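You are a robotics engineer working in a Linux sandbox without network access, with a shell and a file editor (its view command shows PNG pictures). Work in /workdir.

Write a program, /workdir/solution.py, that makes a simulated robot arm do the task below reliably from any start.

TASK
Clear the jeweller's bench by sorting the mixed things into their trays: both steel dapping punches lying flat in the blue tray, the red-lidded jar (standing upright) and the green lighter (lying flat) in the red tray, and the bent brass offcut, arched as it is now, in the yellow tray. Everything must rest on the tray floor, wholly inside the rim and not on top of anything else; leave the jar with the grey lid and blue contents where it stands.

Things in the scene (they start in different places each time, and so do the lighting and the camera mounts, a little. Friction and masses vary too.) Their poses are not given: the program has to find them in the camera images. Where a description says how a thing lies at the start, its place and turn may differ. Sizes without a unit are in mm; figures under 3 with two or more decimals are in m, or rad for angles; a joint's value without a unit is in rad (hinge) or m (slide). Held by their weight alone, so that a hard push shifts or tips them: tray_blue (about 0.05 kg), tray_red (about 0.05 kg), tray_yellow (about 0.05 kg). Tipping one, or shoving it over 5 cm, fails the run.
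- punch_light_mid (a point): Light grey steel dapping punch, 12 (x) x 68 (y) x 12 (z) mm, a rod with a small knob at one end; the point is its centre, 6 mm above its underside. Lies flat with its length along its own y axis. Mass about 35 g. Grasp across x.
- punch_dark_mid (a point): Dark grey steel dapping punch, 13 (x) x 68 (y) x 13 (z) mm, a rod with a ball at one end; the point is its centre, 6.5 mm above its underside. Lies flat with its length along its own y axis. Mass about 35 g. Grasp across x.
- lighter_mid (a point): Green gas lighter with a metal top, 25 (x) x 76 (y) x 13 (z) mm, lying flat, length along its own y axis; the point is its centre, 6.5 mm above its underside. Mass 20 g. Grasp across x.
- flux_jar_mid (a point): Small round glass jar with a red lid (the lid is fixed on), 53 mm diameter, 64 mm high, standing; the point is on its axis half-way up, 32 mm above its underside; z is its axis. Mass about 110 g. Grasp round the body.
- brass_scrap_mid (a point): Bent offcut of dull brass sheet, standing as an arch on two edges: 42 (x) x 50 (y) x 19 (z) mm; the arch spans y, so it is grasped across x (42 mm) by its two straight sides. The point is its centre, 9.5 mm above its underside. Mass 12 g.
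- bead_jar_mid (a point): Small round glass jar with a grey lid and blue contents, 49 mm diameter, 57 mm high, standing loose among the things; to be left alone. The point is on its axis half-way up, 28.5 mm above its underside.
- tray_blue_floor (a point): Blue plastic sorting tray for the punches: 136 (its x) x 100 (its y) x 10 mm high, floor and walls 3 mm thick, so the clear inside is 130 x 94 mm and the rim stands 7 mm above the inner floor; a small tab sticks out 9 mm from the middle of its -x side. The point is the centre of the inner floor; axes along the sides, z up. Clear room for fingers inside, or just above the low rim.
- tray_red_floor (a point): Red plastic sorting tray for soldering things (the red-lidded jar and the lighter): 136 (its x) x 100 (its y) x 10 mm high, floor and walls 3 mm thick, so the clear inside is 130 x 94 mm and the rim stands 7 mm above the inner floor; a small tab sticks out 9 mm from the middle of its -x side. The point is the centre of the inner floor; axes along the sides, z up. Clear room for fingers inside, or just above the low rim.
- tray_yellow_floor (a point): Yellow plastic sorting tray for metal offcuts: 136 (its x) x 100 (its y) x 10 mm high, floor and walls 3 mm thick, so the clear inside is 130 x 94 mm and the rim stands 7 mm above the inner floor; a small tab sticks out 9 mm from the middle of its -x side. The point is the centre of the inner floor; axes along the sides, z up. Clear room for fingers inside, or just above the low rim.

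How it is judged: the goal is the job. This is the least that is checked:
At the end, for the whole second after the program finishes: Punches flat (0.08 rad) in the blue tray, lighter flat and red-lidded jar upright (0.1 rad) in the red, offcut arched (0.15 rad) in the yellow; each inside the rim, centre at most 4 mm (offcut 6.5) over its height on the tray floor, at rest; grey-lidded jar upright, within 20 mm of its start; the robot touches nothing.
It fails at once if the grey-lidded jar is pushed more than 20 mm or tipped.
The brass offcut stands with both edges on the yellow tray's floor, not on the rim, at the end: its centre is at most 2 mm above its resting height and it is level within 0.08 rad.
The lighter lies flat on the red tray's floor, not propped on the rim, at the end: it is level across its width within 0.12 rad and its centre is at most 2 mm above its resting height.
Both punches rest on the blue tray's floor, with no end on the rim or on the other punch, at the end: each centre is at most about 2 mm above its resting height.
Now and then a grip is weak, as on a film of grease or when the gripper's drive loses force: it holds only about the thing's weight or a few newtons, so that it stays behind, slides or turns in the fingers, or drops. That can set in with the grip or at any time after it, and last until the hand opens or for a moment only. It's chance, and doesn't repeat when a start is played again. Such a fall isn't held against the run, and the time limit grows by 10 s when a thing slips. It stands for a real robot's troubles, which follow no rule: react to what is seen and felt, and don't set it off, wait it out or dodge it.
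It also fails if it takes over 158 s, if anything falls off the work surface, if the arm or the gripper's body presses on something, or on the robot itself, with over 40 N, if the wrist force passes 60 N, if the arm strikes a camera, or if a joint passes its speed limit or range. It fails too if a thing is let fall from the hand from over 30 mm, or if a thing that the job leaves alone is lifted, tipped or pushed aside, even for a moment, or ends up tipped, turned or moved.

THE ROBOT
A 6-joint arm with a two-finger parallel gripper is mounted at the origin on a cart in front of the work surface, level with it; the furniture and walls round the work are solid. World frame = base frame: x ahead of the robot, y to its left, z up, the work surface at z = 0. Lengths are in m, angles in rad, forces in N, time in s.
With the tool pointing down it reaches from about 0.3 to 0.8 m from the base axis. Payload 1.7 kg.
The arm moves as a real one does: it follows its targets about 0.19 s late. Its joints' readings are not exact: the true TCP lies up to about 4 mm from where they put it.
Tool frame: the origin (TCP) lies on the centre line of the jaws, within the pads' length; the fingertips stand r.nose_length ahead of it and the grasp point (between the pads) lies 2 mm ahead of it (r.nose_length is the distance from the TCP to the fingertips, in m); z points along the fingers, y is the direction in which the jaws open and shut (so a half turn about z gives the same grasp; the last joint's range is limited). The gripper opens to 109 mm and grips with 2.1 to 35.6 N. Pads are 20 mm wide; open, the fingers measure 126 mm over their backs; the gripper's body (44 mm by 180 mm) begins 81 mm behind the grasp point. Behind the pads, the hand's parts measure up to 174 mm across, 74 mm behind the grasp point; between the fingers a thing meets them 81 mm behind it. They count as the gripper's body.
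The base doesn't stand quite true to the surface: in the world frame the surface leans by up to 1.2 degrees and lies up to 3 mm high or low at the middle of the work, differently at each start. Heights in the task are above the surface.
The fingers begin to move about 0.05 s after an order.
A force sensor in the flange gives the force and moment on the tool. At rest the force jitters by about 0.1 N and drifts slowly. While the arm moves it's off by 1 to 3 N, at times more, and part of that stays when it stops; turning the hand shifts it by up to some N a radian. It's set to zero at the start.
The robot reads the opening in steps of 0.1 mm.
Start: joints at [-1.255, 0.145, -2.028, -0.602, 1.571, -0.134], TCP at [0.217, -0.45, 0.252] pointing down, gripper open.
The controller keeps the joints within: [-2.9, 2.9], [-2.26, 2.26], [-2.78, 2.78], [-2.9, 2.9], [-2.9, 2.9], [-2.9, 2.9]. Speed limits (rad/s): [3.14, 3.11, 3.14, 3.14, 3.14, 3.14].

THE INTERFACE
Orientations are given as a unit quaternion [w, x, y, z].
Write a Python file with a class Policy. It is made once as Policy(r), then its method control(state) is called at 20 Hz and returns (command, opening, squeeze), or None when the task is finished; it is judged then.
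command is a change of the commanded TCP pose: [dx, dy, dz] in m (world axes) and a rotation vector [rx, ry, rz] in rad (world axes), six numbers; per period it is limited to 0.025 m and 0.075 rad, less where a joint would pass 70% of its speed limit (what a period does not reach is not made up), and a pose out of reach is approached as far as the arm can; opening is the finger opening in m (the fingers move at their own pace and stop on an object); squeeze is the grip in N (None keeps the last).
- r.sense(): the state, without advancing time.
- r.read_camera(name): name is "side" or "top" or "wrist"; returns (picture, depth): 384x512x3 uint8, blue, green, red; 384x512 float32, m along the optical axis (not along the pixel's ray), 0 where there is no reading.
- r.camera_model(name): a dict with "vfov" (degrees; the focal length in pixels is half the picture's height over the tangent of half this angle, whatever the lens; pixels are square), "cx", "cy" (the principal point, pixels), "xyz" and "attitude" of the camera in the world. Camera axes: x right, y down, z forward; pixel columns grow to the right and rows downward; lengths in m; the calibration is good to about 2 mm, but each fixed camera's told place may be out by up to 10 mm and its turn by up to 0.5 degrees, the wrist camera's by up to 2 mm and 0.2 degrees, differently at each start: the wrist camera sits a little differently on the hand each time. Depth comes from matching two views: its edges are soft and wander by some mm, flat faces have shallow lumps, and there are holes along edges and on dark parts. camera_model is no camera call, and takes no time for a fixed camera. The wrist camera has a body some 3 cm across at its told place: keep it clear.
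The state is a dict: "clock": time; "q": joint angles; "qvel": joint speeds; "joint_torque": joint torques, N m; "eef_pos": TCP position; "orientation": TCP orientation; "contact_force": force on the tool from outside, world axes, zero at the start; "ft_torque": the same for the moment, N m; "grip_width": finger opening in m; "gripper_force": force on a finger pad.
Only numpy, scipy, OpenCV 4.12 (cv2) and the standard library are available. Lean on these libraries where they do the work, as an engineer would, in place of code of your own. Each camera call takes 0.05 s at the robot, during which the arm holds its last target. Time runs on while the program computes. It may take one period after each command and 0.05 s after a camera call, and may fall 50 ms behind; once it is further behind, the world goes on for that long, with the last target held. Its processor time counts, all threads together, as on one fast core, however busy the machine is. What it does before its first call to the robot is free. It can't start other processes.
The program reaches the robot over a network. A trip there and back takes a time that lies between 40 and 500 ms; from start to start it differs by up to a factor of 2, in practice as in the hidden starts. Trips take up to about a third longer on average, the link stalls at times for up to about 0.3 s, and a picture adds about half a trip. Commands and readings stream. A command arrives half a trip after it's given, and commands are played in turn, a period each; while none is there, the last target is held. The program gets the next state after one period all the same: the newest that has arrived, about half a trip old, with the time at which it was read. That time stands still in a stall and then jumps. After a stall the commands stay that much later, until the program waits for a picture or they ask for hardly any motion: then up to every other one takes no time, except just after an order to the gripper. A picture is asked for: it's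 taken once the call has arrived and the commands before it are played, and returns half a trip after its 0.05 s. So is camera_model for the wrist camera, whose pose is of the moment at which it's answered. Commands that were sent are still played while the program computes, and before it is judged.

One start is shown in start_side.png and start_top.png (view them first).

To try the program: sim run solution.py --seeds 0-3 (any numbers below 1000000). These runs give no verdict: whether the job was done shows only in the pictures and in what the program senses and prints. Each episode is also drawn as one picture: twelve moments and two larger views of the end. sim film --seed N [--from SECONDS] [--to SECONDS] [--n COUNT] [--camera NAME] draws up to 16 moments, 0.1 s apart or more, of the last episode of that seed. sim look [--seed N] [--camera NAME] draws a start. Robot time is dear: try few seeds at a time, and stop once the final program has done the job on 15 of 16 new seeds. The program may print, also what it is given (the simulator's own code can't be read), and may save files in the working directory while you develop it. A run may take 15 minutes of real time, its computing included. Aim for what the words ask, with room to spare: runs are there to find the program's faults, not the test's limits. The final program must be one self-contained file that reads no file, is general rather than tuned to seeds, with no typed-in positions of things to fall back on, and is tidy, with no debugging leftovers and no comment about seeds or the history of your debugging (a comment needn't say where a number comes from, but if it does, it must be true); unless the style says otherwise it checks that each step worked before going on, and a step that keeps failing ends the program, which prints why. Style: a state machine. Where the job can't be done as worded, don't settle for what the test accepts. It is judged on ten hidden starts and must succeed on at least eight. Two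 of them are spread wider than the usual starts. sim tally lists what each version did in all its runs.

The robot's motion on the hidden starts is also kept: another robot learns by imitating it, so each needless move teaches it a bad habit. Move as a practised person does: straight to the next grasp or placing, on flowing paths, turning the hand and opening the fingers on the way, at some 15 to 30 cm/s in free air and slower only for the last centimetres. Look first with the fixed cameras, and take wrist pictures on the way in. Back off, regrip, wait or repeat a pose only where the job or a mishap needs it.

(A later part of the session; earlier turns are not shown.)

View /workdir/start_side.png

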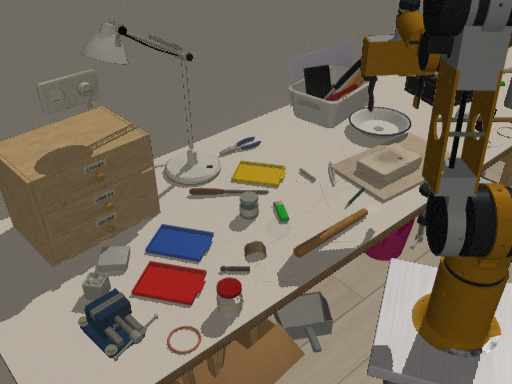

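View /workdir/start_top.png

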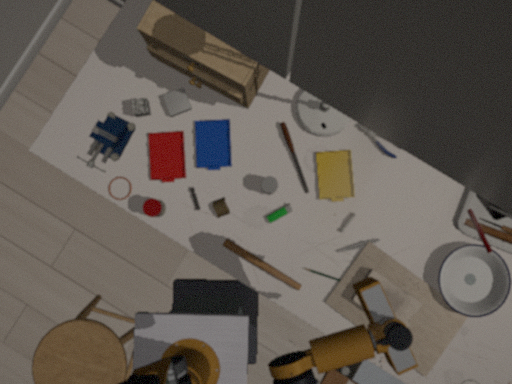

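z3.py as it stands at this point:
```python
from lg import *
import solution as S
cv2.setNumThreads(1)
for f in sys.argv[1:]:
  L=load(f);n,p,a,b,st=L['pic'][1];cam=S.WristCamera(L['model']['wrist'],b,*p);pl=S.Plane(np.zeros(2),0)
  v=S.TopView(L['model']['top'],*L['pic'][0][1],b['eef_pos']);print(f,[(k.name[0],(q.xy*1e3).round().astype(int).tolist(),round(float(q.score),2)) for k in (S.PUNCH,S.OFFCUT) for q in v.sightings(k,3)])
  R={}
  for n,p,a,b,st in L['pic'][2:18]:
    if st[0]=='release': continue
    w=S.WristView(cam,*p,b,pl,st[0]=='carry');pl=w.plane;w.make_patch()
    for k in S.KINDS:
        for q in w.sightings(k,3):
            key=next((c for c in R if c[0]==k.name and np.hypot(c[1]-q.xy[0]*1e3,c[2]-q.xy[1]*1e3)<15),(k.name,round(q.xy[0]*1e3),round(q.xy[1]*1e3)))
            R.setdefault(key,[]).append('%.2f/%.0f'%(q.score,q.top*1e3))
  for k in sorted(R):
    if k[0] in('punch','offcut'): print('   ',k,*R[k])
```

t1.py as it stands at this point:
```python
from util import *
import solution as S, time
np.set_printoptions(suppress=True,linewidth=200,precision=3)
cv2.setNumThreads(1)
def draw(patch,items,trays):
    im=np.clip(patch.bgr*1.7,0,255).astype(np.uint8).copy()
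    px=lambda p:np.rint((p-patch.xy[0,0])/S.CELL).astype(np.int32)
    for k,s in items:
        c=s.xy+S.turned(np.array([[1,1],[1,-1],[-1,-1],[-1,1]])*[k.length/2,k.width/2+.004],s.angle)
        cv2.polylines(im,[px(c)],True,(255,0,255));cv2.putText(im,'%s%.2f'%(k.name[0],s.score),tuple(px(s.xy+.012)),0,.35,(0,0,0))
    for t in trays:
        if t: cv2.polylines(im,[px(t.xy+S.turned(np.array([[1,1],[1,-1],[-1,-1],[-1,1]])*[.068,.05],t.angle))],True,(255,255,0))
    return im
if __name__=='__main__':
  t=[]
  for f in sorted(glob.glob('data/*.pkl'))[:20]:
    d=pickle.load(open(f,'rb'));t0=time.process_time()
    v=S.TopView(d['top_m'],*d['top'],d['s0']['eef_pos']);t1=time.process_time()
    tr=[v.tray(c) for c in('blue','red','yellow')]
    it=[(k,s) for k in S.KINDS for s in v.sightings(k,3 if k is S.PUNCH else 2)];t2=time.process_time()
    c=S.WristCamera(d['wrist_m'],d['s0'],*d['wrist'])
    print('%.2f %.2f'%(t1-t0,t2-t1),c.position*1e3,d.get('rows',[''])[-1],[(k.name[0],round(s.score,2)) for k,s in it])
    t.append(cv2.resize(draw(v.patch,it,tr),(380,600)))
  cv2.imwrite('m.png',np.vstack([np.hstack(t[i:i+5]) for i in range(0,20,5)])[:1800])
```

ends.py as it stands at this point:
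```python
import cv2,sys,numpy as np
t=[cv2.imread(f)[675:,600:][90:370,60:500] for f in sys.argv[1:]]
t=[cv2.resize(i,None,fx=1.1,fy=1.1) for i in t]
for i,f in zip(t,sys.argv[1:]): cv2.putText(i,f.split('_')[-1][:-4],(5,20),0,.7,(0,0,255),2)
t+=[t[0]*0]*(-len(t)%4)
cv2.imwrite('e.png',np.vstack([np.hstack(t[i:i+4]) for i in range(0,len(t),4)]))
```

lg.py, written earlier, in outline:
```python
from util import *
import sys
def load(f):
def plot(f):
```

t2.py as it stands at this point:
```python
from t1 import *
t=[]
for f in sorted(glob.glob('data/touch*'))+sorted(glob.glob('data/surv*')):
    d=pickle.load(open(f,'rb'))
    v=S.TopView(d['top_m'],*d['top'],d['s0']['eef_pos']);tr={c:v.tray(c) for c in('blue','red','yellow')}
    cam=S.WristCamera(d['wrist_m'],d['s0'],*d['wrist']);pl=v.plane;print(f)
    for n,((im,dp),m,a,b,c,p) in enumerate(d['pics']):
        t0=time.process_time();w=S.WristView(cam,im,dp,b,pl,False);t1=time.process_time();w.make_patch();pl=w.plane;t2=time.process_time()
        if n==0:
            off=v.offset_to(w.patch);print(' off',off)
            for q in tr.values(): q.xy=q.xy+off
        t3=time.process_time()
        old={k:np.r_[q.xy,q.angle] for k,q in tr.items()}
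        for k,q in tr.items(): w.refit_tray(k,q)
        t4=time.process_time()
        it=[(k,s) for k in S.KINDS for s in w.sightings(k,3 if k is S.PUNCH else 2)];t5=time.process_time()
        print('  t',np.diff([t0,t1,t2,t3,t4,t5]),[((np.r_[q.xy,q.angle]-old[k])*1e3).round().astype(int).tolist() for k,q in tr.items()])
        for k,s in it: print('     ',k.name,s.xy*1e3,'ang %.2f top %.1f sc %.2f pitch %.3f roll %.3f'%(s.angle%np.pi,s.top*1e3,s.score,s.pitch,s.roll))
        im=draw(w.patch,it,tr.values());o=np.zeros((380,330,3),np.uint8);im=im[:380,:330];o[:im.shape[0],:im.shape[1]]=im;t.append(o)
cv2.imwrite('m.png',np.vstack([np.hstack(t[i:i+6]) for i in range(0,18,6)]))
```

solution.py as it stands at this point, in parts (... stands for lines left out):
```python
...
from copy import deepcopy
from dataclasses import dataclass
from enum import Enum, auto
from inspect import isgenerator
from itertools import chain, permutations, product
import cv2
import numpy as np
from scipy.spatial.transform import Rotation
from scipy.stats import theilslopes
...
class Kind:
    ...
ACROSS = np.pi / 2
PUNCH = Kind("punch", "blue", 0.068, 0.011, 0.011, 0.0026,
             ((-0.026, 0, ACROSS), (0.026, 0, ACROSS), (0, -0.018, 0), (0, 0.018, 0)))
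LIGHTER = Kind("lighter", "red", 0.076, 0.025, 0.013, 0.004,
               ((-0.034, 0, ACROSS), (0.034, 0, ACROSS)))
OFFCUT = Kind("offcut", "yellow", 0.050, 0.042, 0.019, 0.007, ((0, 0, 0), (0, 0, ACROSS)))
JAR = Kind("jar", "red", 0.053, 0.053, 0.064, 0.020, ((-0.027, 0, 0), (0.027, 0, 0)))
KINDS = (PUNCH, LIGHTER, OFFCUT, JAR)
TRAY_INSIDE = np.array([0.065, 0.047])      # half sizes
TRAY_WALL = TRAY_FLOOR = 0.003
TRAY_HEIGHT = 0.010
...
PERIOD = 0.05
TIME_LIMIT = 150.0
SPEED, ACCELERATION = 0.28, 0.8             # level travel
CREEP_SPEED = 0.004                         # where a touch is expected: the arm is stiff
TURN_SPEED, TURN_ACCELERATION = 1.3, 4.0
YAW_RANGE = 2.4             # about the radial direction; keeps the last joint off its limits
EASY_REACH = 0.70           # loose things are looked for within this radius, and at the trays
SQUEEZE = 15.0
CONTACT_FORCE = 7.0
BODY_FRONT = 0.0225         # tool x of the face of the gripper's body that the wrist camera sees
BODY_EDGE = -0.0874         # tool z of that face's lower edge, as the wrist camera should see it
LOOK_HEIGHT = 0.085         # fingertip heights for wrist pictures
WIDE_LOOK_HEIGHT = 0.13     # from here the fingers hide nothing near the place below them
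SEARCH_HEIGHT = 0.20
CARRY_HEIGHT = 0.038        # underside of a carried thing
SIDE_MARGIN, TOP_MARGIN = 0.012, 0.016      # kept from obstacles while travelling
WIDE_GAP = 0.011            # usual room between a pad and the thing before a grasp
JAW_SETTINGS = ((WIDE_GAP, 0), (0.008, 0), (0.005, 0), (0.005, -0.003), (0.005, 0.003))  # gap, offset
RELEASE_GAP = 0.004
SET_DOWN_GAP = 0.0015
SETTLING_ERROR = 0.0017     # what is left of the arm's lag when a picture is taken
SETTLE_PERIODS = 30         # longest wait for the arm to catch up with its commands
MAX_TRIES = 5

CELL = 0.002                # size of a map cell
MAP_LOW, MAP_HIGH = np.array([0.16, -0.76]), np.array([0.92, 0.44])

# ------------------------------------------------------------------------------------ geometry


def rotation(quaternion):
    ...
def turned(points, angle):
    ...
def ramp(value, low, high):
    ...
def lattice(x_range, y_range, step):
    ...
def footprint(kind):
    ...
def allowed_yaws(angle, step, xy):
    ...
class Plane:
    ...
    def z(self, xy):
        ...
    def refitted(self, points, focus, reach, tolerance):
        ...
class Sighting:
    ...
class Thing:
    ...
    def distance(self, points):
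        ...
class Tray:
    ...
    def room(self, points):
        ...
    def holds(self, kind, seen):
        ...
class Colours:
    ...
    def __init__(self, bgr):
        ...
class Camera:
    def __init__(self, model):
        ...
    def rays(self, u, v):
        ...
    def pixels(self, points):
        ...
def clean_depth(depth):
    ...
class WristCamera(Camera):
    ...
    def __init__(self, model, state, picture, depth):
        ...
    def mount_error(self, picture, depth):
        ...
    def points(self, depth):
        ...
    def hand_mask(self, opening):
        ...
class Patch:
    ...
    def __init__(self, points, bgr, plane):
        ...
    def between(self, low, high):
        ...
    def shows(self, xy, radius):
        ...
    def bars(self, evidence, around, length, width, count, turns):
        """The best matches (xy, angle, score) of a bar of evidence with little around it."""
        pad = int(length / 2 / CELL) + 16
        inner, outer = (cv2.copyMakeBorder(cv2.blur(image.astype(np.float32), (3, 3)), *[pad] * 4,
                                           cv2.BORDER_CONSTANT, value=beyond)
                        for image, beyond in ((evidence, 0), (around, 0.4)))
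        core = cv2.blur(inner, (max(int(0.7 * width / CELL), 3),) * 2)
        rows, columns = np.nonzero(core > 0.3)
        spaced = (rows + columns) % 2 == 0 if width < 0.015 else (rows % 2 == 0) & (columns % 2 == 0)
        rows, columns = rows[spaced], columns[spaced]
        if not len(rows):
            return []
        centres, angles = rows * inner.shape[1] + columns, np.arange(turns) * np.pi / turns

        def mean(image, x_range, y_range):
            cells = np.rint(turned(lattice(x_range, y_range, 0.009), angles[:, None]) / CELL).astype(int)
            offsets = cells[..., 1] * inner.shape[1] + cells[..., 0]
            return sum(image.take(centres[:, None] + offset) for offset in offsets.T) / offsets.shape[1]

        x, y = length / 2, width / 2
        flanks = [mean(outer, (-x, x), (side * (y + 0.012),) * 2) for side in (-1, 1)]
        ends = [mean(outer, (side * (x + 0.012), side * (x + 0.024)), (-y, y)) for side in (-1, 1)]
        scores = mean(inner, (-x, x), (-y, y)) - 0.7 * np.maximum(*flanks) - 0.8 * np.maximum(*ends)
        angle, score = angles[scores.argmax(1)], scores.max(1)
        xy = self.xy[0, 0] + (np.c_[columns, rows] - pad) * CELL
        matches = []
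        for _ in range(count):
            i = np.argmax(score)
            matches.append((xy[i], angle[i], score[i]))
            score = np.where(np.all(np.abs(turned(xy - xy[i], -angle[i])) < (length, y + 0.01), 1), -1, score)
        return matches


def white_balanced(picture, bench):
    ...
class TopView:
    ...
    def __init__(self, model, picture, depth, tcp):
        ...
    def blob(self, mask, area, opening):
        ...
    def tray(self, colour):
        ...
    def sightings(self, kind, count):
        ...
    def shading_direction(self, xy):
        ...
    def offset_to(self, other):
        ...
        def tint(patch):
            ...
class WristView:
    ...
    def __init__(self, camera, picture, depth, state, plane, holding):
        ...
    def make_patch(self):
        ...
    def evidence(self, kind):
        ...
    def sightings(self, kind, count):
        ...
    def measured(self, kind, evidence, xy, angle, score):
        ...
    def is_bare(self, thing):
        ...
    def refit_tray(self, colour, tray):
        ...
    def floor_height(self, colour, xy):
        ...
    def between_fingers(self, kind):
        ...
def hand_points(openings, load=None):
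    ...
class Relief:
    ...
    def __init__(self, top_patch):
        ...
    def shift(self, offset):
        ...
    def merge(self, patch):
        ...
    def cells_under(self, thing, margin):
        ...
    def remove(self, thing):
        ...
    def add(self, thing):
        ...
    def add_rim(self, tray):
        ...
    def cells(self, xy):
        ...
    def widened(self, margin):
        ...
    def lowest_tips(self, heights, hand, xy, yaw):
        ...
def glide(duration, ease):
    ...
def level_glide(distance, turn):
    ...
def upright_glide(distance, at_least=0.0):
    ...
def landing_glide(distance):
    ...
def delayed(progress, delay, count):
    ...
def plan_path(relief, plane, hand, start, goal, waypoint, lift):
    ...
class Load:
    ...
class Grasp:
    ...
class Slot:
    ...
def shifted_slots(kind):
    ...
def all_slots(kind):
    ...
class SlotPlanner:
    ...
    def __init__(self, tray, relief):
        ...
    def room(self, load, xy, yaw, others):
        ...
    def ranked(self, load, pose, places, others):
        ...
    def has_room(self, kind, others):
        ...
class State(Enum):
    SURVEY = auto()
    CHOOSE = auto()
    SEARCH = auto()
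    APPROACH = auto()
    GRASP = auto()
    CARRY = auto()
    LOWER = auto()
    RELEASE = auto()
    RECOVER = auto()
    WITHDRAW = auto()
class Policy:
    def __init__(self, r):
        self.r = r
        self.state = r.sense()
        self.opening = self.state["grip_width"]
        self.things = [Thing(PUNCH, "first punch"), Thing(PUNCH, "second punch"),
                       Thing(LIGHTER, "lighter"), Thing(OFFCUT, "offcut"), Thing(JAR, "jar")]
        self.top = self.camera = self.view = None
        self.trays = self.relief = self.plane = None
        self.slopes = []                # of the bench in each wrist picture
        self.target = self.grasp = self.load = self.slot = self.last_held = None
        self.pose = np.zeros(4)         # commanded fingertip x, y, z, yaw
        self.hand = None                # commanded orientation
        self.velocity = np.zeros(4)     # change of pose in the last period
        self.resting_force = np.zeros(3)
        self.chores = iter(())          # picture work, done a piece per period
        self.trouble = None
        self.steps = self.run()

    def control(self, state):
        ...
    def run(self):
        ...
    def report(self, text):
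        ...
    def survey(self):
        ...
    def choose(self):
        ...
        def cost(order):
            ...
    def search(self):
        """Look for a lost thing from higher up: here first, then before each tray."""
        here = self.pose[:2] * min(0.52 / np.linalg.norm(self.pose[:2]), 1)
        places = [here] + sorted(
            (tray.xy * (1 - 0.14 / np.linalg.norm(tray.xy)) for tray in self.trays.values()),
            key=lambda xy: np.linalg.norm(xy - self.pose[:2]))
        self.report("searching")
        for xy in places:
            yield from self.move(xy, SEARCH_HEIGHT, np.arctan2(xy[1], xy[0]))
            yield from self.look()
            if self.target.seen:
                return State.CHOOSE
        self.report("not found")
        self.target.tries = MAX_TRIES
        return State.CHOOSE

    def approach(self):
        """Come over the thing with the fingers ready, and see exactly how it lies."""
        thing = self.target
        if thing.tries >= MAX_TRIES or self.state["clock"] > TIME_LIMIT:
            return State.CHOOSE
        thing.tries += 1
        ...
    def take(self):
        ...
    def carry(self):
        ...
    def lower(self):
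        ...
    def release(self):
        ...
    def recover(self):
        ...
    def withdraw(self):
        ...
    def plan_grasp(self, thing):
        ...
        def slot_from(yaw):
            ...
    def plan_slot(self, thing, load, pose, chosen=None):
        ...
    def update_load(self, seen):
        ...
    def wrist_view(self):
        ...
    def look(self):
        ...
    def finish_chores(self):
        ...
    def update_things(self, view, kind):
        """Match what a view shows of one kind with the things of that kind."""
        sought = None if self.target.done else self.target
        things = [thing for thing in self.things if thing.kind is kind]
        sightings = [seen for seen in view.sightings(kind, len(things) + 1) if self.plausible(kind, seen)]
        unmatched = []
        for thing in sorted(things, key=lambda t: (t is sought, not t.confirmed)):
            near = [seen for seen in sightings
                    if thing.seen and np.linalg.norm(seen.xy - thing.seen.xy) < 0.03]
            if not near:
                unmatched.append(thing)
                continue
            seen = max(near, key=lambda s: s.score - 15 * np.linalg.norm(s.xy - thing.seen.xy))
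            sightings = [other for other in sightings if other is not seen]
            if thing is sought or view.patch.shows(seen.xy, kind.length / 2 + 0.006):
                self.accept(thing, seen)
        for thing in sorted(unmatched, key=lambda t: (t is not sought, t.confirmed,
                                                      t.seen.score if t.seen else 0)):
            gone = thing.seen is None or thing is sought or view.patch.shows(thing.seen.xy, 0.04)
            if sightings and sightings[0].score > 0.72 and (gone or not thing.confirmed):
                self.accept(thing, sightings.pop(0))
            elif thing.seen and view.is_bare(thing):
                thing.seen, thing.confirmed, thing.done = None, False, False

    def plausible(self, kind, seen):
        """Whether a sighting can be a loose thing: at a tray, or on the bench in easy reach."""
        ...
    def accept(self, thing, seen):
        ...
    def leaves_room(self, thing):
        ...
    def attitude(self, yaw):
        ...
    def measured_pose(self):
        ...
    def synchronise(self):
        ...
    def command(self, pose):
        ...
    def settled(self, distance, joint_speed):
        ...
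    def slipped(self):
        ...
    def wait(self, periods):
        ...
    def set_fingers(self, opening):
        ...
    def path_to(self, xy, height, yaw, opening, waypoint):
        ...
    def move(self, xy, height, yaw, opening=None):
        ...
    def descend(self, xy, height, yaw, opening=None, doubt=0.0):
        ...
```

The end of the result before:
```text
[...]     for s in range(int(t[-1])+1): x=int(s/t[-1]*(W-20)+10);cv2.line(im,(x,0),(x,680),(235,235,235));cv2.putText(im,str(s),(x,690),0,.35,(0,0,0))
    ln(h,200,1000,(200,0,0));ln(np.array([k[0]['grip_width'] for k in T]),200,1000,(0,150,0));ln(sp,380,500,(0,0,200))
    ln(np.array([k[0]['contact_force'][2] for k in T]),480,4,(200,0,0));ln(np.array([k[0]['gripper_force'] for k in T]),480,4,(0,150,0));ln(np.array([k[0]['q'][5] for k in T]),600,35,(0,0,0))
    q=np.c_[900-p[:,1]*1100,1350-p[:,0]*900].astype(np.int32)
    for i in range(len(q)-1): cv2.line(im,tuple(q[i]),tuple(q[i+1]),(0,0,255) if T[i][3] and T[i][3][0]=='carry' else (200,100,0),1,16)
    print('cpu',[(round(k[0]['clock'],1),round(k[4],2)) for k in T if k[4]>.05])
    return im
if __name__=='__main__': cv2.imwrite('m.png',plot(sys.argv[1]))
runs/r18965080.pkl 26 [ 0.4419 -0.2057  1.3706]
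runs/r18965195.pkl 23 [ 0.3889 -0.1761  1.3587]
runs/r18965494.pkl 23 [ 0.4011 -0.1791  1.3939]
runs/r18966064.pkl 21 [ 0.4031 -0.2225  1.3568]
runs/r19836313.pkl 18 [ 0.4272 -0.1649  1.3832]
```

```bash
cd /workdir; export OMP_NUM_THREADS=1 OPENBLAS_NUM_THREADS=1; cp solution.py sol_a.py
python - <<'E'
s=open('solution.py').read()
old="""        ends = [mean(outer, (side * (x + 0.012), side * (x + 0.024)), (-y, y)) for side in (-1, 1)]
"""
new="""        ends = [np.min([mean(outer, (side * (x + reach),) * 2, (-y, y)) for reach in (0.010, 0.014, 0.018)], 0)
                for side in (-1, 1)]
"""
assert old in s
open('solution.py','w').write(s.replace(old,new))
E
sed -i 's/L\[.pic.\]\[2:18\]/L["pic"][2:]/' z3.py
echo NEW; python z3.py runs/*.pkl | cut -c1-200; cp solution.py sol_b.py; cp sol_a.py solution.py; echo OLD;  python z3.py runs/*.pkl | cut -c1-200
```

```text
NEW
runs/r18965080.pkl [('p', [430, -210], 0.97), ('p', [496, -32], 0.88), ('p', [272, -384], 0.69), ('o', [432, -112], 0.75), ('o', [360, -108], 0.37), ('o', [244, -272], 0.36)]
    ('offcut', 250, -279) 0.40/21 0.54/21 0.36/21 0.41/22
    ('offcut', 269, -246) 0.41/22 0.43/23
    ('offcut', 281, -227) 0.43/23 0.42/24
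    ('offcut', 300, -194) 0.49/24 0.41/25
    ('offcut', 305, -175) 0.41/25
    ('offcut', 317, -159) 0.44/25 0.43/26
    ('offcut', 335, -130) 0.44/26
    ('offcut', 346, -109) 0.57/26 0.45/27 0.48/27
    ('offcut', 427, -118) 0.92/18 0.90/19
    ('offcut', 530, -33) 0.89/19 0.95/19
    ('offcut', 532, 35) 0.36/10 0.35/11
    ('offcut', 602, 45) 0.97/22 0.99/22 0.94/22 0.97/22 0.94/22
    ('punch', 253, -269) 0.48/21
    ('punch', 270, -242) 0.38/22 0.39/23
    ('punch', 304, -182) 0.45/24
    ('punch', 312, -167) 0.40/25
    ('punch', 315, -471) 0.47/9
    ('punch', 329, -140) 0.47/25
    ('punch', 335, -484) 0.36/9 0.36/9
    ('punch', 342, -115) 0.38/25
    ('punch', 411, -117) 0.38/15 0.42/17 0.39/17
    ('punch', 424, -212) 1.00/11
    ('punch', 447, -392) 1.00/15
    ('punch', 460, -333) 0.95/19 0.99/19 1.00/19
    ('punch', 489, -35) 0.89/9 0.91/11 0.44/15 0.95/10 0.97/11 0.97/10 0.98/11 0.95/10
    ('punch', 510, -58) 0.43/12
    ('punch', 526, -36) 0.40/17
    ('punch', 594, -282) 0.42/8
    ('punch', 616, -274) 0.55/12 0.57/12 0.51/12 0.57/12
    ('punch', 657, -259) 0.53/18
    ('punch', 736, 56) 0.45/21 0.39/20 0.41/21
    ('punch', 744, 33) 0.37/20
    ('punch', 755, 65) 0.40/21
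runs/r18965195.pkl [('p', [478, 122], 0.96), ('p', [422, -238], 0.95), ('p', [272, -356], 0.73), ('o', [416, -328], 0.84), ('o', [348, -104], 0.41), ('o', [232, -272], 0.36)]
    ('offcut', 254, -270) 0.38/22
    ('offcut', 270, -243) 0.39/23
    ('offcut', 302, -191) 0.45/24
    ('offcut', 334, -131) 0.43/26
    ('offcut', 346, -111) 0.38/26 0.50/26
    ('offcut', 421, -336) 0.93/19 0.95/19 0.95/19
    ('offcut', 598, 71) 0.46/21 0.95/22 0.92/22 0.94/22 0.91/22 0.96/22 0.47/22 0.67/22
    ('offcut', 667, -253) 0.42/19
    ('punch', 282, -460) 0.40/9
    ('punch', 349, -113) 0.44/23 0.37/24
    ('punch', 420, -338) 0.37/17 0.41/17 0.35/17
    ('punch', 421, -245) 1.00/11
    ('punch', 459, -465) 0.43/15
    ('punch', 481, 111) 0.91/10 0.98/10 0.97/10 1.00/10
    ('punch', 493, -169) 0.38/12
    ('punch', 544, -108) 0.96/18
    ('punch', 598, 81) 0.38/20
    ('punch', 611, 30) 1.00/11 0.98/10
    ('punch', 614, -275) 0.45/12
    ('punch', 631, -82) 0.75/14 0.94/15 0.96/14 0.49/15
    ('punch', 667, -254) 0.66/19 0.57/18 0.47/16
    ('punch', 686, -489) 0.63/12
    ('punch', 695, -393) 0.47/21
    ('punch', 728, 53) 0.39/21
    ('punch', 739, 63) 0.52/21 0.36/21 0.67/21 0.41/21
    ('punch', 761, 66) 0.38/20
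runs/r18965494.pkl [('p', [514, -130], 0.95), ('p', [448, -44], 0.79), ('p', [530, -314], 0.63), ('o', [396, -392], 0.89), ('o', [344, -120], 0.37), ('o', [228, -288], 0.33)]
    ('offcut', 251, -279) 0.53/21
    ('offcut', 404, -385) 0.67/19
    ('offcut', 577, -77) 0.36/11
    ('offcut', 594, -105) 0.93/20
    ('offcut', 632, -106) 0.74/20 0.95/21
    ('offcut', 638, -58) 0.96/22 0.97/22 0.91/22 0.91/22 0.87/22
    ('offcut', 639, -36) 0.54/12
    ('offcut', 642, -261) 0.35/18
    ('punch', 264, -446) 0.41/9
    ('punch', 280, -458) 0.43/9
    ('punch', 404, -383) 0.46/16
    ('punch', 431, 56) 0.39/12
    ('punch', 456, -34) 0.98/10 0.69/10 1.00/10 0.74/10 0.99/10
    ('punch', 525, -120) 0.60/12 1.00/11 1.00/11 0.66/12 1.00/11 0.70/11 0.55/12 0.92/12 1.00/11
    ('punch', 532, 74) 0.41/14 0.43/15 0.40/15 0.40/15
    ('punch', 567, -389) 1.00/13 1.00/13 0.79/13 0.76/13
    ('punch', 570, -428) 1.00/14 1.00/14
    ('punch', 610, -275) 0.43/10 0.64/13 0.41/12 0.41/11
    ('punch', 635, -120) 0.37/17 0.38/18
    ('punch', 657, -253) 0.53/18 0.57/17 0.61/19
    ('punch', 665, 191) 0.41/16
    ('punch', 668, -504) 0.53/11
    ('punch', 677, -343) 0.45/20
    ('punch', 680, -384) 0.48/20
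    ('punch', 684, -488) 0.63/12 0.71/12 0.66/12 0.66/12 0.66/12
    ('punch', 701, -295) 0.54/16
    ('punch', 738, 58) 0.37/20 0.39/21
    ('punch', 754, 65) 0.37/21
runs/r18966064.pkl [('p', [462, -234], 0.95), ('p', [272, -360], 0.72), ('p', [562, -290], 0.62), ('o', [468, -148], 0.7), ('o', [632, -260], 0.17), ('o', [236, -280], 0.12)]
    ('offcut', 261, -261) 0.53/22
    ('offcut', 296, -202) 0.43/24
    ('offcut', 326, -148) 0.39/26
    ('offcut', 346, -114) 0.44/26
    ('offcut', 473, -147) 0.86/19 0.96/18 0.36/16 1.00/19 0.98/19
    ('offcut', 518, -357) 0.91/22 0.79/21 0.96/22
    ('offcut', 523, -340) 0.52/19
    ('punch', 338, -504) 0.43/9 0.42/9
    ('punch', 465, -239) 0.98/11
    ('punch', 473, -148) 0.39/17 0.44/17
    ('punch', 485, -26) 0.91/10 0.98/10 0.99/10 0.98/10 0.98/10 0.98/10 0.97/10
    ('punch', 595, 223) 0.38/16 0.57/14
    ('punch', 596, -280) 0.40/9
    ('punch', 596, 114) 0.96/13
    ('punch', 596, 149) 0.82/14 1.00/14 1.00/14 1.00/14 0.85/14 1.00/14 0.71/14 0.57/14
    ('punch', 610, -10) 0.38/15 0.40/17
    ('punch', 612, -274) 0.63/12 0.63/12 0.51/12
    ('punch', 612, 132) 0.53/15
    ('punch', 643, -262) 0.61/17
    ('punch', 669, -358) 0.65/16
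    ('punch', 685, 198) 0.49/16 0.47/15 0.38/18 0.50/17
    ('punch', 735, 57) 0.52/21 0.42/20 0.38/20 0.70/21
    ('punch', 759, 65) 0.39/21
runs/r19836313.pkl [('p', [492, -256], 0.79), ('p', [456, -140], 0.74), ('p', [280, -348], 0.69), ('o', [396, -232], 0.84), ('o', [360, -96], 0.38), ('o', [248, -264], 0.34)]
    ('offcut', 259, -263) 0.38/21
    ('offcut', 270, -248) 0.38/22
    ('offcut', 308, -180) 0.42/25 0.43/24
    ('offcut', 342, -106) 0.38/26 0.36/26
    ('offcut', 390, -244) 0.93/19
    ('offcut', 508, -390) 0.97/22
    ('punch', 278, -455) 0.43/9
    ('punch', 444, -152) 0.98/10 0.95/10
    ('punch', 466, 100) 0.41/12
    ('punch', 486, -269) 1.00/11 1.00/11 0.95/11 0.85/11 0.94/11
    ('punch', 560, 114) 0.40/15 0.38/14 0.38/15
    ('punch', 586, 231) 0.42/18 0.43/18
    ('punch', 594, -282) 0.38/8 0.41/9 0.39/9
    ('punch', 607, -82) 0.95/13 1.00/13 1.00/13 0.76/13
    ('punch', 685, 197) 0.43/16
    ('punch', 724, 62) 0.44/20
    ('punch', 743, 82) 0.37/20
OLD
runs/r18965080.pkl [('p', [430, -210], 0.94), ('p', [496, -32], 0.86), ('p', [272, -380], 0.63), ('o', [432, -112], 0.75), ('o', [356, -108], 0.35), ('o', [244, -272], 0.31)]
    ('offcut', 251, -278) 0.36/21 0.54/21 0.35/21
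    ('offcut', 269, -246) 0.41/22 0.39/23 0.43/23
    ('offcut', 281, -227) 0.39/23
    ('offcut', 287, -212) 0.40/24
    ('offcut', 299, -195) 0.45/24 0.41/24
    ('offcut', 307, -172) 0.41/25
    ('offcut', 317, -159) 0.40/25 0.43/26
    ('offcut', 335, -130) 0.42/26 0.45/27
    ('offcut', 346, -109) 0.57/26 0.47/27
    ('offcut', 427, -118) 0.92/18 0.90/19
    ('offcut', 529, -34) 0.88/19 0.95/19
    ('offcut', 602, 45) 0.96/22 0.99/22 0.93/22 0.97/22 0.93/22
    ('punch', 253, -269) 0.43/21
    ('punch', 306, -179) 0.42/24
    ('punch', 326, -144) 0.39/25
    ('punch', 342, -115) 0.38/25
    ('punch', 424, -212) 1.00/11
    ('punch', 425, -115) 0.42/17 0.36/17
    ('punch', 447, -392) 0.88/15
    ('punch', 460, -333) 0.95/19 0.99/19 1.00/19
    ('punch', 489, -35) 0.89/9 0.91/11 0.95/10 0.97/11 0.97/10 0.98/11 0.95/10
    ('punch', 511, -58) 0.42/12
    ('punch', 525, -35) 0.40/17 0.37/17
    ('punch', 611, -276) 0.54/11 0.51/12 0.44/12 0.49/13
    ('punch', 654, -260) 0.51/17
    ('punch', 734, 54) 0.38/21 0.37/20
    ('punch', 744, 33) 0.36/20
    ('punch', 766, 68) 0.37/20 0.36/21
runs/r18965195.pkl [('p', [418, -238], 0.92), ('p', [478, 118], 0.91), ('p', [350, -442], 0.7), ('o', [416, -328], 0.84), ('o', [348, -100], 0.37), ('o', [304, -168], 0.33)]
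    ('offcut', 254, -270) 0.38/22
    ('offcut', 270, -243) 0.37/23
    ('offcut', 302, -191) 0.45/24
    ('offcut', 335, -130) 0.40/26
    ('offcut', 346, -111) 0.36/26 0.50/26
    ('offcut', 421, -336) 0.91/19 0.94/19 0.94/19
    ('offcut', 598, 71) 0.41/21 0.95/22 0.92/22 0.93/22 0.91/22 0.96/22 0.48/22 0.67/22
    ('offcut', 647, -261) 0.36/18
    ('offcut', 671, -252) 0.41/19
    ('punch', 292, -557) 0.37/9
    ('punch', 314, -524) 0.38/9
    ('punch', 349, -112) 0.42/23
    ('punch', 420, -338) 0.37/17 0.41/17
    ('punch', 421, -245) 1.00/11
    ('punch', 459, -465) 0.43/15
    ('punch', 481, 111) 0.91/10 0.98/10 0.97/10 1.00/10
    ('punch', 493, -169) 0.38/12
    ('punch', 544, -108) 0.96/18
    ('punch', 611, 30) 1.00/11 0.95/10
    ('punch', 629, -269) 0.52/15
    ('punch', 631, -82) 0.68/14 0.82/15 0.96/14 0.45/15
    ('punch', 654, -260) 0.45/18
    ('punch', 672, -246) 0.47/16
    ('punch', 686, -489) 0.63/12
    ('punch', 726, 55) 0.62/20 0.39/21 0.36/21 0.67/21 0.37/21
    ('punch', 739, 63) 0.52/21
    ('punch', 766, 67) 0.36/20
runs/r18965494.pkl [('p', [510, -130], 0.91), ('p', [448, -44], 0.79), ('p', [530, -314], 0.57), ('o', [396, -392], 0.89), ('o', [344, -120], 0.32), ('o', [236, -284], 0.27)]
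    ('offcut', 251, -279) 0.53/21
    ('offcut', 404, -385) 0.67/19
    ('offcut', 594, -105) 0.92/20
    ('offcut', 631, -106) 0.71/20 0.89/21
    ('offcut', 638, -58) 0.96/22 0.97/22 0.89/22 0.91/22 0.87/22
    ('offcut', 639, -36) 0.54/12
    ('punch', 262, -444) 0.40/9
    ('punch', 278, -456) 0.41/9
    ('punch', 404, -383) 0.46/16
    ('punch', 431, 56) 0.39/12
    ('punch', 456, -34) 0.98/10 0.58/10 1.00/10 0.63/10 0.99/10
    ('punch', 525, -120) 0.58/12 1.00/11 1.00/11 0.61/12 1.00/11 0.67/11 0.52/12 0.91/12 1.00/11
    ('punch', 532, 73) 0.40/14 0.43/15 0.40/15
    ('punch', 567, -389) 1.00/13 0.92/13 0.72/13 0.69/13
    ('punch', 570, -428) 1.00/14 1.00/14
    ('punch', 597, -281) 0.39/9
    ('punch', 620, -271) 0.47/13 0.37/11 0.36/11
    ('punch', 635, -120) 0.37/17 0.38/18
    ('punch', 648, -260) 0.47/18
    ('punch', 665, 191) 0.40/16
    ('punch', 666, -251) 0.38/19 0.52/19
    ('punch', 668, -503) 0.49/11
    ('punch', 679, -385) 0.40/20 0.41/20
    ('punch', 684, -488) 0.42/12 0.64/12 0.65/12 0.62/12 0.66/12
    ('punch', 701, -296) 0.43/16
    ('punch', 736, 57) 0.36/21
    ('punch', 754, 65) 0.37/21
runs/r18966064.pkl [('p', [464, -236], 0.92), ('p', [278, -338], 0.67), ('p', [486, -22], 0.61), ('o', [468, -148], 0.7), ('o', [632, -256], 0.16), ('o', [240, -276], 0.11)]
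    ('offcut', 261, -261) 0.53/22
    ('offcut', 295, -203) 0.42/24
    ('offcut', 314, -169) 0.38/25
    ('offcut', 346, -114) 0.40/26
    ('offcut', 473, -147) 0.86/19 0.96/18 0.36/16 1.00/19 0.98/19
    ('offcut', 518, -347) 0.51/22 0.90/22 0.79/21 0.96/22
    ('punch', 465, -239) 0.95/11
    ('punch', 473, -148) 0.39/17 0.44/17 0.35/17
    ('punch', 485, -26) 0.91/10 0.96/10 0.99/10 0.96/10 0.98/10 0.95/10 0.93/10
    ('punch', 595, 223) 0.36/16 0.55/14 0.40/15
    ('punch', 596, 114) 0.96/13
    ('punch', 596, 149) 0.80/14 1.00/14 1.00/14 1.00/14 0.82/14 1.00/14 0.58/14 0.54/14
    ('punch', 610, -10) 0.37/15
    ('punch', 611, -274) 0.59/11 0.41/12 0.46/12
    ('punch', 612, 132) 0.45/15
    ('punch', 638, -264) 0.36/16
    ('punch', 669, -358) 0.61/16
    ('punch', 685, 198) 0.49/16 0.47/15 0.50/17
    ('punch', 734, 59) 0.50/21 0.68/21
    ('punch', 748, 53) 0.35/20
    ('punch', 766, 69) 0.39/21
runs/r19836313.pkl [('p', [450, -138], 0.72), ('p', [274, -370], 0.61), ('p', [502, -274], 0.61), ('o', [396, -232], 0.84), ('o', [360, -96], 0.35), ('o', [248, -264], 0.31)]
    ('offcut', 270, -247) 0.37/22
    ('offcut', 283, -221) 0.36/23
    ('offcut', 307, -182) 0.40/25 0.39/24
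    ('offcut', 340, -109) 0.37/26
    ('offcut', 353, -98) 0.36/26
    ('offcut', 390, -244) 0.93/19
    ('offcut', 508, -390) 0.95/22
    ('punch', 278, -455) 0.40/9 0.39/9
    ('punch', 444, -152) 0.98/10 0.94/10
    ('punch', 466, 100) 0.41/12
    ('punch', 486, -269) 0.70/11 0.65/11 0.61/11 0.55/11 0.69/11
    ('punch', 560, 114) 0.40/15 0.36/14 0.38/15 0.38/14
    ('punch', 586, 231) 0.42/18 0.42/18
    ('punch', 607, -82) 0.76/13 1.00/13 1.00/13 0.68/13
    ('punch', 685, 197) 0.43/16
```

```bash
cd /workdir; export OMP_NUM_THREADS=1 OPENBLAS_NUM_THREADS=1; cp sol_b.py solution.py
python - <<'E'
s=open('solution.py').read()
def rep(a,b):
    global s
    assert s.count(a)==1,a
    s=s.replace(a,b)
rep("""        ends = [np.min([mean(outer, (side * (x + reach),) * 2, (-y, y)) for reach in (0.010, 0.014, 0.018)], 0)
                for side in (-1, 1)]
""","""        ends = [np.min([mean(outer, (side * (x + step),) * 2, (-y, y)) for step in (0.010, 0.014, 0.018)], 0)
                for side in (-1, 1)]        # only what goes on without a gap makes it a longer bar
""")
rep("""MAX_TRIES = 5
""","""MAX_TRIES = 5
SURE_SCORE, FAIR_SCORE = 0.75, 0.6          # of a match where no such thing was expected
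""")
rep("sightings[0].score > 0.72 and","sightings[0].score > SURE_SCORE and")
rep("""        self.report("searching")
        for xy in places:
            yield from self.move(xy, SEARCH_HEIGHT, np.arctan2(xy[1], xy[0]))
            yield from self.look()
            if self.target.seen:
                return State.CHOOSE
        self.report("not found")
        self.target.tries = MAX_TRIES
        return State.CHOOSE
""","""        self.report("searching")
        self.fair_matches = []
        for i, xy in enumerate(places):
            if i > 0 and np.linalg.norm(xy - here) < 0.07:
                continue
            yield from self.move(xy, SEARCH_HEIGHT, np.arctan2(xy[1], xy[0]))
            yield from self.look()
            if self.target.seen:
                return State.CHOOSE
        if self.fair_matches:
            self.target.seen = max(self.fair_matches, key=lambda seen: seen.score)
        else:
            self.report("not found")
            self.target.tries = MAX_TRIES
        return State.CHOOSE
""")
rep("""                thing.seen, thing.confirmed, thing.done = None, False, False
""","""                thing.seen, thing.confirmed, thing.done = None, False, False
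            elif thing is sought:
                self.fair_matches += [seen for seen in sightings if seen.score > FAIR_SCORE]
""")
rep("""        self.pose = np.zeros(4) ""","""        self.fair_matches = []          # of the target, to fall back on if a search finds no sure one
        self.pose = np.zeros(4) """)
open('solution.py','w').write(s)
E
python replay.py runs/r19836313.pkl 4 m.png | cut -c1-200; ls data | head -30; python t1.py 2>&1 | tail -40; python ends.py pics/film_61_10[0-7].png
```

View /workdir/e.png

```text
[('first punch', (array([ 492., -256.]), 0.79)), ('second punch', (array([ 456., -140.]), 0.74)), ('lighter', (array([444.,  96.]), 0.89)), ('offcut', (array([ 396., -232.]), 0.84)), ('jar', (array([4
2.4 offcut [([390.0, -244.0], 0.93, np.float64(18.9)), ([308.0, -180.0], 0.42, np.float64(24.5)), ([270.0, -248.0], 0.38, np.float64(22.2))] -> [('off', [390.0, -244.0], '10')]
2.4 punch [([486.0, -269.0], 1.0, np.float64(11.4)), ([444.0, -152.0], 0.98, np.float64(10.1))] -> [('fir', [486.0, -269.0], '10'), ('sec', [444.0, -152.0], '10')]
start_1799215661674.pkl
start_1799215664025.pkl
start_1799216135475.pkl
start_1799216135691.pkl
start_1799216136068.pkl
start_1799216137436.pkl
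start_1799216145376.pkl
start_1799216146191.pkl
start_1799216146917.pkl
start_1799216149186.pkl
start_1799216158236.pkl
start_1799216159634.pkl
start_1799216161222.pkl
start_1799216163128.pkl
survey_1799215810854.pkl
survey_1799215814743.pkl
touch_1799216106339.pkl
touch_1799216106459.pkl
touch_1799216106889.pkl
touch_1799216108327.pkl
0.18 0.10 [  73.687   -3.659 -149.818]  [('p', np.float32(0.95)), ('p', np.float32(0.91)), ('p', np.float32(0.67)), ('l', np.float32(0.86)), ('o', np.float32(0.77)), ('o', np.float32(0.41)), ('j', 1.0)]
0.13 0.10 [  73.707   -5.554 -149.257]  [('p', np.float32(0.94)), ('p', np.float32(0.91)), ('p', np.float32(0.69)), ('l', np.float32(0.85)), ('o', np.float32(0.8)), ('o', np.float32(0.41)), ('j', 1.0)]
0.12 0.10 [  72.732   -5.482 -149.257]  [('p', np.float32(0.93)), ('p', np.float32(0.82)), ('p', np.float32(0.67)), ('l', np.float32(0.91)), ('o', np.float32(0.86)), ('o', np.float32(0.4)), ('j', 1.0)]
0.16 0.11 [  73.526   -3.591 -150.454]  [('p', np.float32(0.96)), ('p', np.float32(0.91)), ('p', np.float32(0.88)), ('l', np.float32(0.84)), ('o', np.float32(0.73)), ('o', np.float32(0.38)), ('j', 1.0)]
0.12 0.10 [  74.135   -5.375 -150.366]  [('p', np.float32(0.96)), ('p', np.float32(0.89)), ('p', np.float32(0.76)), ('l', np.float32(0.89)), ('o', np.float32(0.85)), ('o', np.float32(0.4)), ('j', 1.0)]
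0.13 0.10 [  73.173   -4.033 -149.491]  [('p', np.float32(0.91)), ('p', np.float32(0.7)), ('p', np.float32(0.67)), ('l', np.float32(0.92)), ('o', np.float32(0.8)), ('o', np.float32(0.28)), ('j', 1.0)]
0.12 0.10 [  71.945   -4.721 -148.517]  [('p', np.float32(0.94)), ('p', np.float32(0.79)), ('p', np.float32(0.76)), ('l', np.float32(0.89)), ('o', np.float32(0.81)), ('o', np.float32(0.39)), ('j', 1.0)]
0.17 0.13 [  73.767   -5.511 -149.771]  [('p', np.float32(0.96)), ('p', np.float32(0.95)), ('p', np.float32(0.73)), ('l', np.float32(0.87)), ('o', np.float32(0.84)), ('o', np.float32(0.41)), ('j', 1.0)]
0.15 0.10 [  72.866   -5.928 -148.824]  [('p', np.float32(0.97)), ('p', np.float32(0.88)), ('p', np.float32(0.69)), ('l', np.float32(0.83)), ('o', np.float32(0.75)), ('o', np.float32(0.37)), ('j', 1.0)]
0.14 0.10 [  71.979   -3.065 -148.347]  [('p', np.float32(0.95)), ('p', np.float32(0.72)), ('p', np.float32(0.62)), ('l', np.float32(0.83)), ('o', np.float32(0.7)), ('o', np.float32(0.17)), ('j', 1.0)]
0.14 0.14 [  73.494   -5.087 -148.085]  [('p', np.float32(0.91)), ('p', np.float32(0.89)), ('p', np.float32(0.79)), ('l', np.float32(0.79)), ('o', np.float32(0.81)), ('o', np.float32(0.39)), ('j', 1.0)]
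0.18 0.14 [  71.731   -4.529 -148.727]  [('p', np.float32(0.85)), ('p', np.float32(0.7)), ('p', np.float32(0.69)), ('l', np.float32(0.82)), ('o', np.float32(0.73)), ('o', np.float32(0.37)), ('j', 1.0)]
0.17 0.14 [  73.598   -4.559 -148.617]  [('p', np.float32(0.95)), ('p', np.float32(0.79)), ('p', np.float32(0.63)), ('l', np.float32(0.9)), ('o', np.float32(0.89)), ('o', np.float32(0.37)), ('j', 1.0)]
0.12 0.10 [  73.101   -3.82  -149.543]  [('p', np.float32(0.92)), ('p', np.float32(0.82)), ('p', np.float32(0.72)), ('l', np.float32(0.84)), ('o', np.float32(0.78)), ('o', np.float32(0.39)), ('j', 1.0)]
0.17 0.15 [  72.467   -5.061 -148.951]  [('p', np.float32(0.87)), ('p', np.float32(0.84)), ('p', np.float32(0.71)), ('l', np.float32(0.91)), ('o', np.float32(0.82)), ('o', np.float32(0.39)), ('j', 1.0)]
0.17 0.13 [  73.79    -5.152 -149.592]  [('p', np.float32(0.96)), ('p', np.float32(0.87)), ('p', np.float32(0.77)), ('l', np.float32(0.88)), ('o', np.float32(0.83)), ('o', np.float32(0.38)), ('j', 1.0)]
0.16 0.13 [  72.334   -4.882 -151.6  ] 1.7/4.3/41.3 [('p', np.float32(0.91)), ('p', np.float32(0.67)), ('p', np.float32(0.62)), ('l', np.float32(0.89)), ('o', np.float32(0.8)), ('o', np.float32(0.35)), ('j', 1.0)]
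0.16 0.13 [  72.376   -5.407 -148.044] -4.0/-1.5/36.4 [('p', np.float32(0.93)), ('p', np.float32(0.67)), ('p', np.float32(0.66)), ('l', np.float32(0.85)), ('o', np.float32(0.71)), ('o', np.float32(0.27)), ('j', 1.0)]
0.16 0.13 [  71.169   -5.423 -150.428] -1.0/1.3/25.0 [('p', np.float32(0.92)), ('p', np.float32(0.86)), ('p', np.float32(0.76)), ('l', np.float32(0.91)), ('o', np.float32(0.88)), ('o', np.float32(0.32)), ('j', 1.0)]
0.17 0.12 [  72.649   -4.255 -149.419] -1.3/1.1/33.7 [('p', np.float32(0.93)), ('p', np.float32(0.78)), ('p', np.float32(0.62)), ('l', np.float32(0.88)), ('o', np.float32(0.87)), ('o', np.float32(0.4)), ('j', 1.0)]
```

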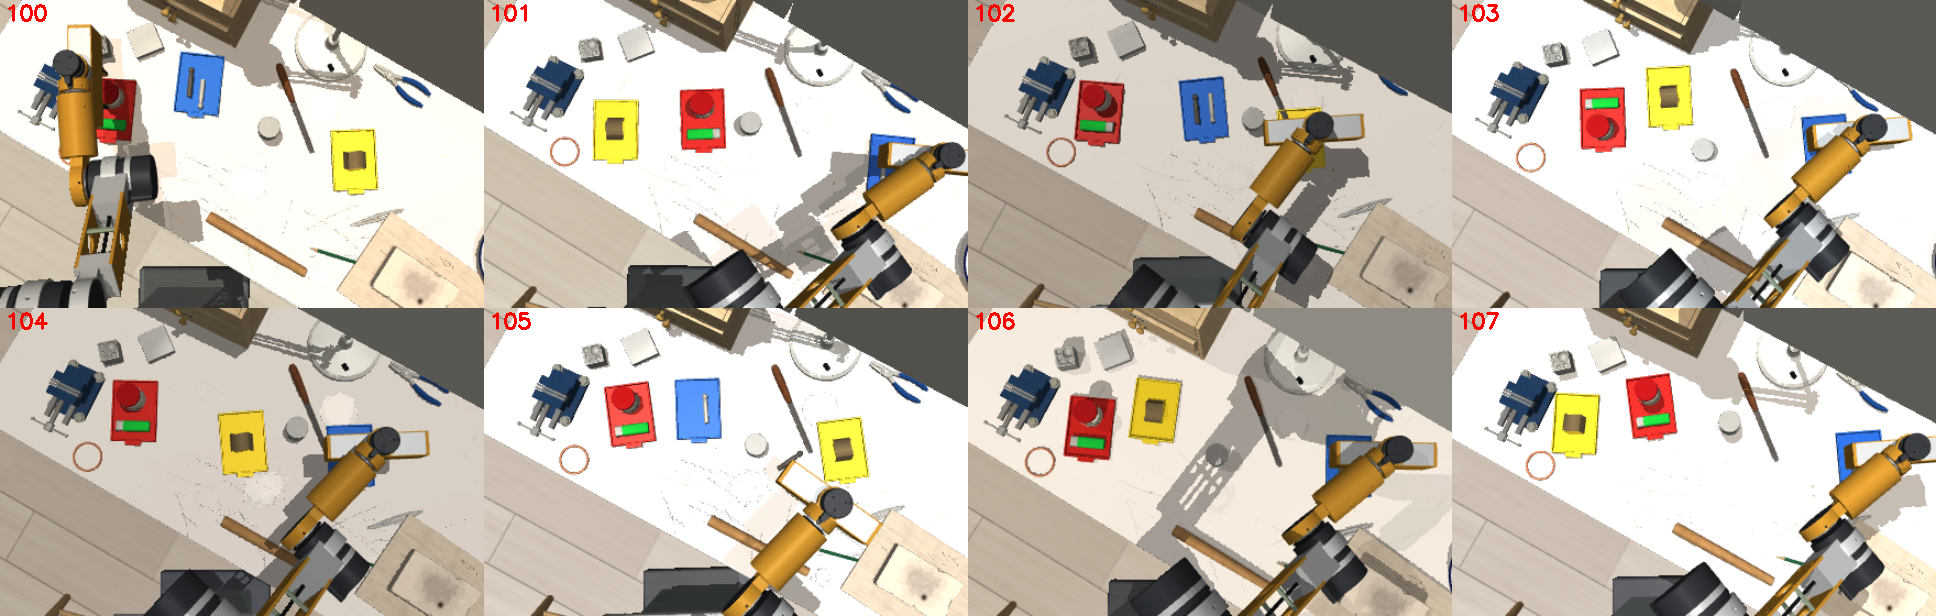

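```bash
cd /workdir; export OMP_NUM_THREADS=1 OPENBLAS_NUM_THREADS=1; cat t1.py | tail -25
```

```text
from util import *
import solution as S, time
np.set_printoptions(suppress=True,linewidth=200,precision=3)
cv2.setNumThreads(1)
def draw(patch,items,trays):
    im=np.clip(patch.bgr*1.7,0,255).astype(np.uint8).copy()
    px=lambda p:np.rint((p-patch.xy[0,0])/S.CELL).astype(np.int32)
    for k,s in items:
        c=s.xy+S.turned(np.array([[1,1],[1,-1],[-1,-1],[-1,1]])*[k.length/2,k.width/2+.004],s.angle)
        cv2.polylines(im,[px(c)],True,(255,0,255));cv2.putText(im,'%s%.2f'%(k.name[0],s.score),tuple(px(s.xy+.012)),0,.35,(0,0,0))
    for t in trays:
        if t: cv2.polylines(im,[px(t.xy+S.turned(np.array([[1,1],[1,-1],[-1,-1],[-1,1]])*[.068,.05],t.angle))],True,(255,255,0))
    return im
if __name__=='__main__':
  t=[]
  for f in sorted(glob.glob('data/*.pkl'))[:20]:
    d=pickle.load(open(f,'rb'));t0=time.process_time()
    v=S.TopView(d['top_m'],*d['top'],d['s0']['eef_pos']);t1=time.process_time()
    tr=[v.tray(c) for c in('blue','red','yellow')]
    it=[(k,s) for k in S.KINDS for s in v.sightings(k,3 if k is S.PUNCH else 2)];t2=time.process_time()
    c=S.WristCamera(d['wrist_m'],d['s0'],*d['wrist'])
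    print('%.2f %.2f'%(t1-t0,t2-t1),c.position*1e3,d.get('rows',[''])[-1],[(k.name[0],round(s.score,2)) for k,s in it])
    t.append(cv2.resize(draw(v.patch,it,tr),(380,600)))
  cv2.imwrite('m.png',np.vstack([np.hstack(t[i:i+5]) for i in range(0,20,5)])[:1800])
```

```bash
cd /workdir; export OMP_NUM_THREADS=1 OPENBLAS_NUM_THREADS=1; cat > t2.py <<'E'
from lg import *
import importlib
cv2.setNumThreads(1)
M=[importlib.import_module(m) for m in sys.argv[1:]]
D=[]
for f in sorted(glob.glob('data/*.pkl')):
    d=pickle.load(open(f,'rb'));D.append((d['top_m'],*d['top'],d['s0']['eef_pos']))
for f in sorted(glob.glob('runs/*.pkl')):
    L=load(f);D.append((L['model']['top'],*L['pic'][0][1],L['pic'][0][2]['eef_pos']))
for d in D:
    o=''
    for S in M:
        v=S.TopView(*d);o+=' | '+' '.join('(%3d,%4d)%.2f'%(*(q.xy*1e3),q.score) for q in v.sightings(S.PUNCH,4))
    print(o)
E
python t2.py sol_a solution
```

```text
 | (534,-166)0.94 (440,-276)0.87 (339,-424)0.64 (600,-264)0.55 | (534,-166)0.95 (440,-280)0.91 (344,-436)0.67 (264,-356)0.62
 | (474,-109)0.92 (453,  70)0.80 (352,-440)0.64 (270,-382)0.60 | (474,-109)0.94 (455,  72)0.91 (352,-444)0.69 (276,-364)0.68
 | (478,  26)0.86 (532,   8)0.82 (360,-444)0.60 (588,-284)0.54 | (480,  28)0.93 (532,   8)0.82 (360,-444)0.67 (284,-352)0.60
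 | (426,-258)0.91 (461,  10)0.89 (270,-358)0.74 (346,-438)0.66 | (424,-260)0.96 (461,  10)0.91 (266,-370)0.88 (346,-438)0.66
 | (508,  -4)0.90 (461,-113)0.77 (335,-452)0.65 (566,-290)0.56 | (506,  -6)0.96 (463,-111)0.89 (334,-446)0.76 (532,-304)0.65
 | (398,-398)0.88 (388,-288)0.70 (272,-364)0.62 (534,-310)0.60 | (400,-400)0.91 (388,-288)0.70 (534,-310)0.67 (272,-364)0.66
 | (496,-272)0.90 (408,-219)0.77 (262,-386)0.66 (348,-436)0.59 | (500,-272)0.94 (408,-219)0.79 (260,-388)0.76 (348,-440)0.63
 | (418,-238)0.92 (478, 118)0.91 (350,-442)0.70 (272,-356)0.63 | (478, 122)0.96 (422,-238)0.95 (272,-356)0.73 (350,-442)0.73
 | (430,-209)0.94 (496, -32)0.86 (272,-380)0.63 (356,-436)0.59 | (430,-209)0.97 (496, -32)0.88 (272,-384)0.69 (358,-446)0.64
 | (463,-236)0.92 (278,-338)0.67 (486, -22)0.61 (262,-386)0.59 | (461,-234)0.95 (272,-360)0.72 (562,-290)0.62 (486, -22)0.61
 | (358,-342)0.87 (496,  28)0.84 (350,-426)0.71 (264,-388)0.57 | (494,  30)0.91 (358,-342)0.89 (350,-426)0.79 (266,-382)0.61
 | (468,   0)0.77 (262,-358)0.62 (337,-442)0.61 (530,-298)0.56 | (474,  -2)0.85 (337,-442)0.70 (260,-360)0.69 (484,-252)0.66
 | (510,-130)0.91 (448, -44)0.79 (530,-314)0.57 (344,-460)0.52 | (514,-130)0.95 (448, -44)0.79 (530,-314)0.63 (264,-376)0.59
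 | (528,  44)0.88 (444,  91)0.75 (356,-428)0.61 (540,-296)0.59 | (528,  44)0.92 (442,  93)0.82 (270,-386)0.72 (358,-438)0.70
 | (434,-354)0.84 (386,-406)0.84 (278,-362)0.67 (352,-464)0.66 | (434,-354)0.87 (386,-406)0.84 (276,-364)0.71 (352,-464)0.67
 | (538, -42)0.92 (416,-231)0.77 (356,-444)0.68 (160,-360)0.62 | (538, -46)0.96 (414,-229)0.87 (356,-444)0.77 (280,-360)0.72
 | (514,-234)0.90 (258,-374)0.63 (428,-164)0.61 (558,-290)0.55 | (516,-236)0.91 (258,-374)0.67 (428,-164)0.62 (550,-294)0.62
 | (451, -28)0.93 (453,-221)0.64 (266,-390)0.61 (534,-310)0.61 | (451, -28)0.93 (534,-310)0.67 (266,-390)0.66 (453,-221)0.64
 | (438,-221)0.90 (272,-360)0.77 (364,-316)0.75 (536,-296)0.58 | (434,-221)0.92 (270,-362)0.86 (366,-318)0.76 (536,-296)0.58
 | (506, -14)0.88 (465,-150)0.78 (540,-304)0.58 (354,-450)0.55 | (506, -10)0.93 (465,-150)0.78 (546,-302)0.62 (354,-450)0.60
 | (430,-209)0.94 (496, -32)0.86 (272,-380)0.63 (356,-436)0.59 | (430,-209)0.97 (496, -32)0.88 (272,-384)0.69 (358,-446)0.64
 | (418,-238)0.92 (478, 118)0.91 (350,-442)0.70 (272,-356)0.63 | (478, 122)0.96 (422,-238)0.95 (272,-356)0.73 (350,-442)0.73
 | (510,-130)0.91 (448, -44)0.79 (530,-314)0.57 (344,-460)0.52 | (514,-130)0.95 (448, -44)0.79 (530,-314)0.63 (264,-376)0.59
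 | (463,-236)0.92 (278,-338)0.67 (486, -22)0.61 (262,-386)0.59 | (461,-234)0.95 (272,-360)0.72 (562,-290)0.62 (486, -22)0.61
 | (449,-138)0.72 (274,-370)0.61 (502,-274)0.61 (358,-434)0.60 | (492,-256)0.79 (455,-140)0.74 (280,-348)0.69 (358,-434)0.68
```

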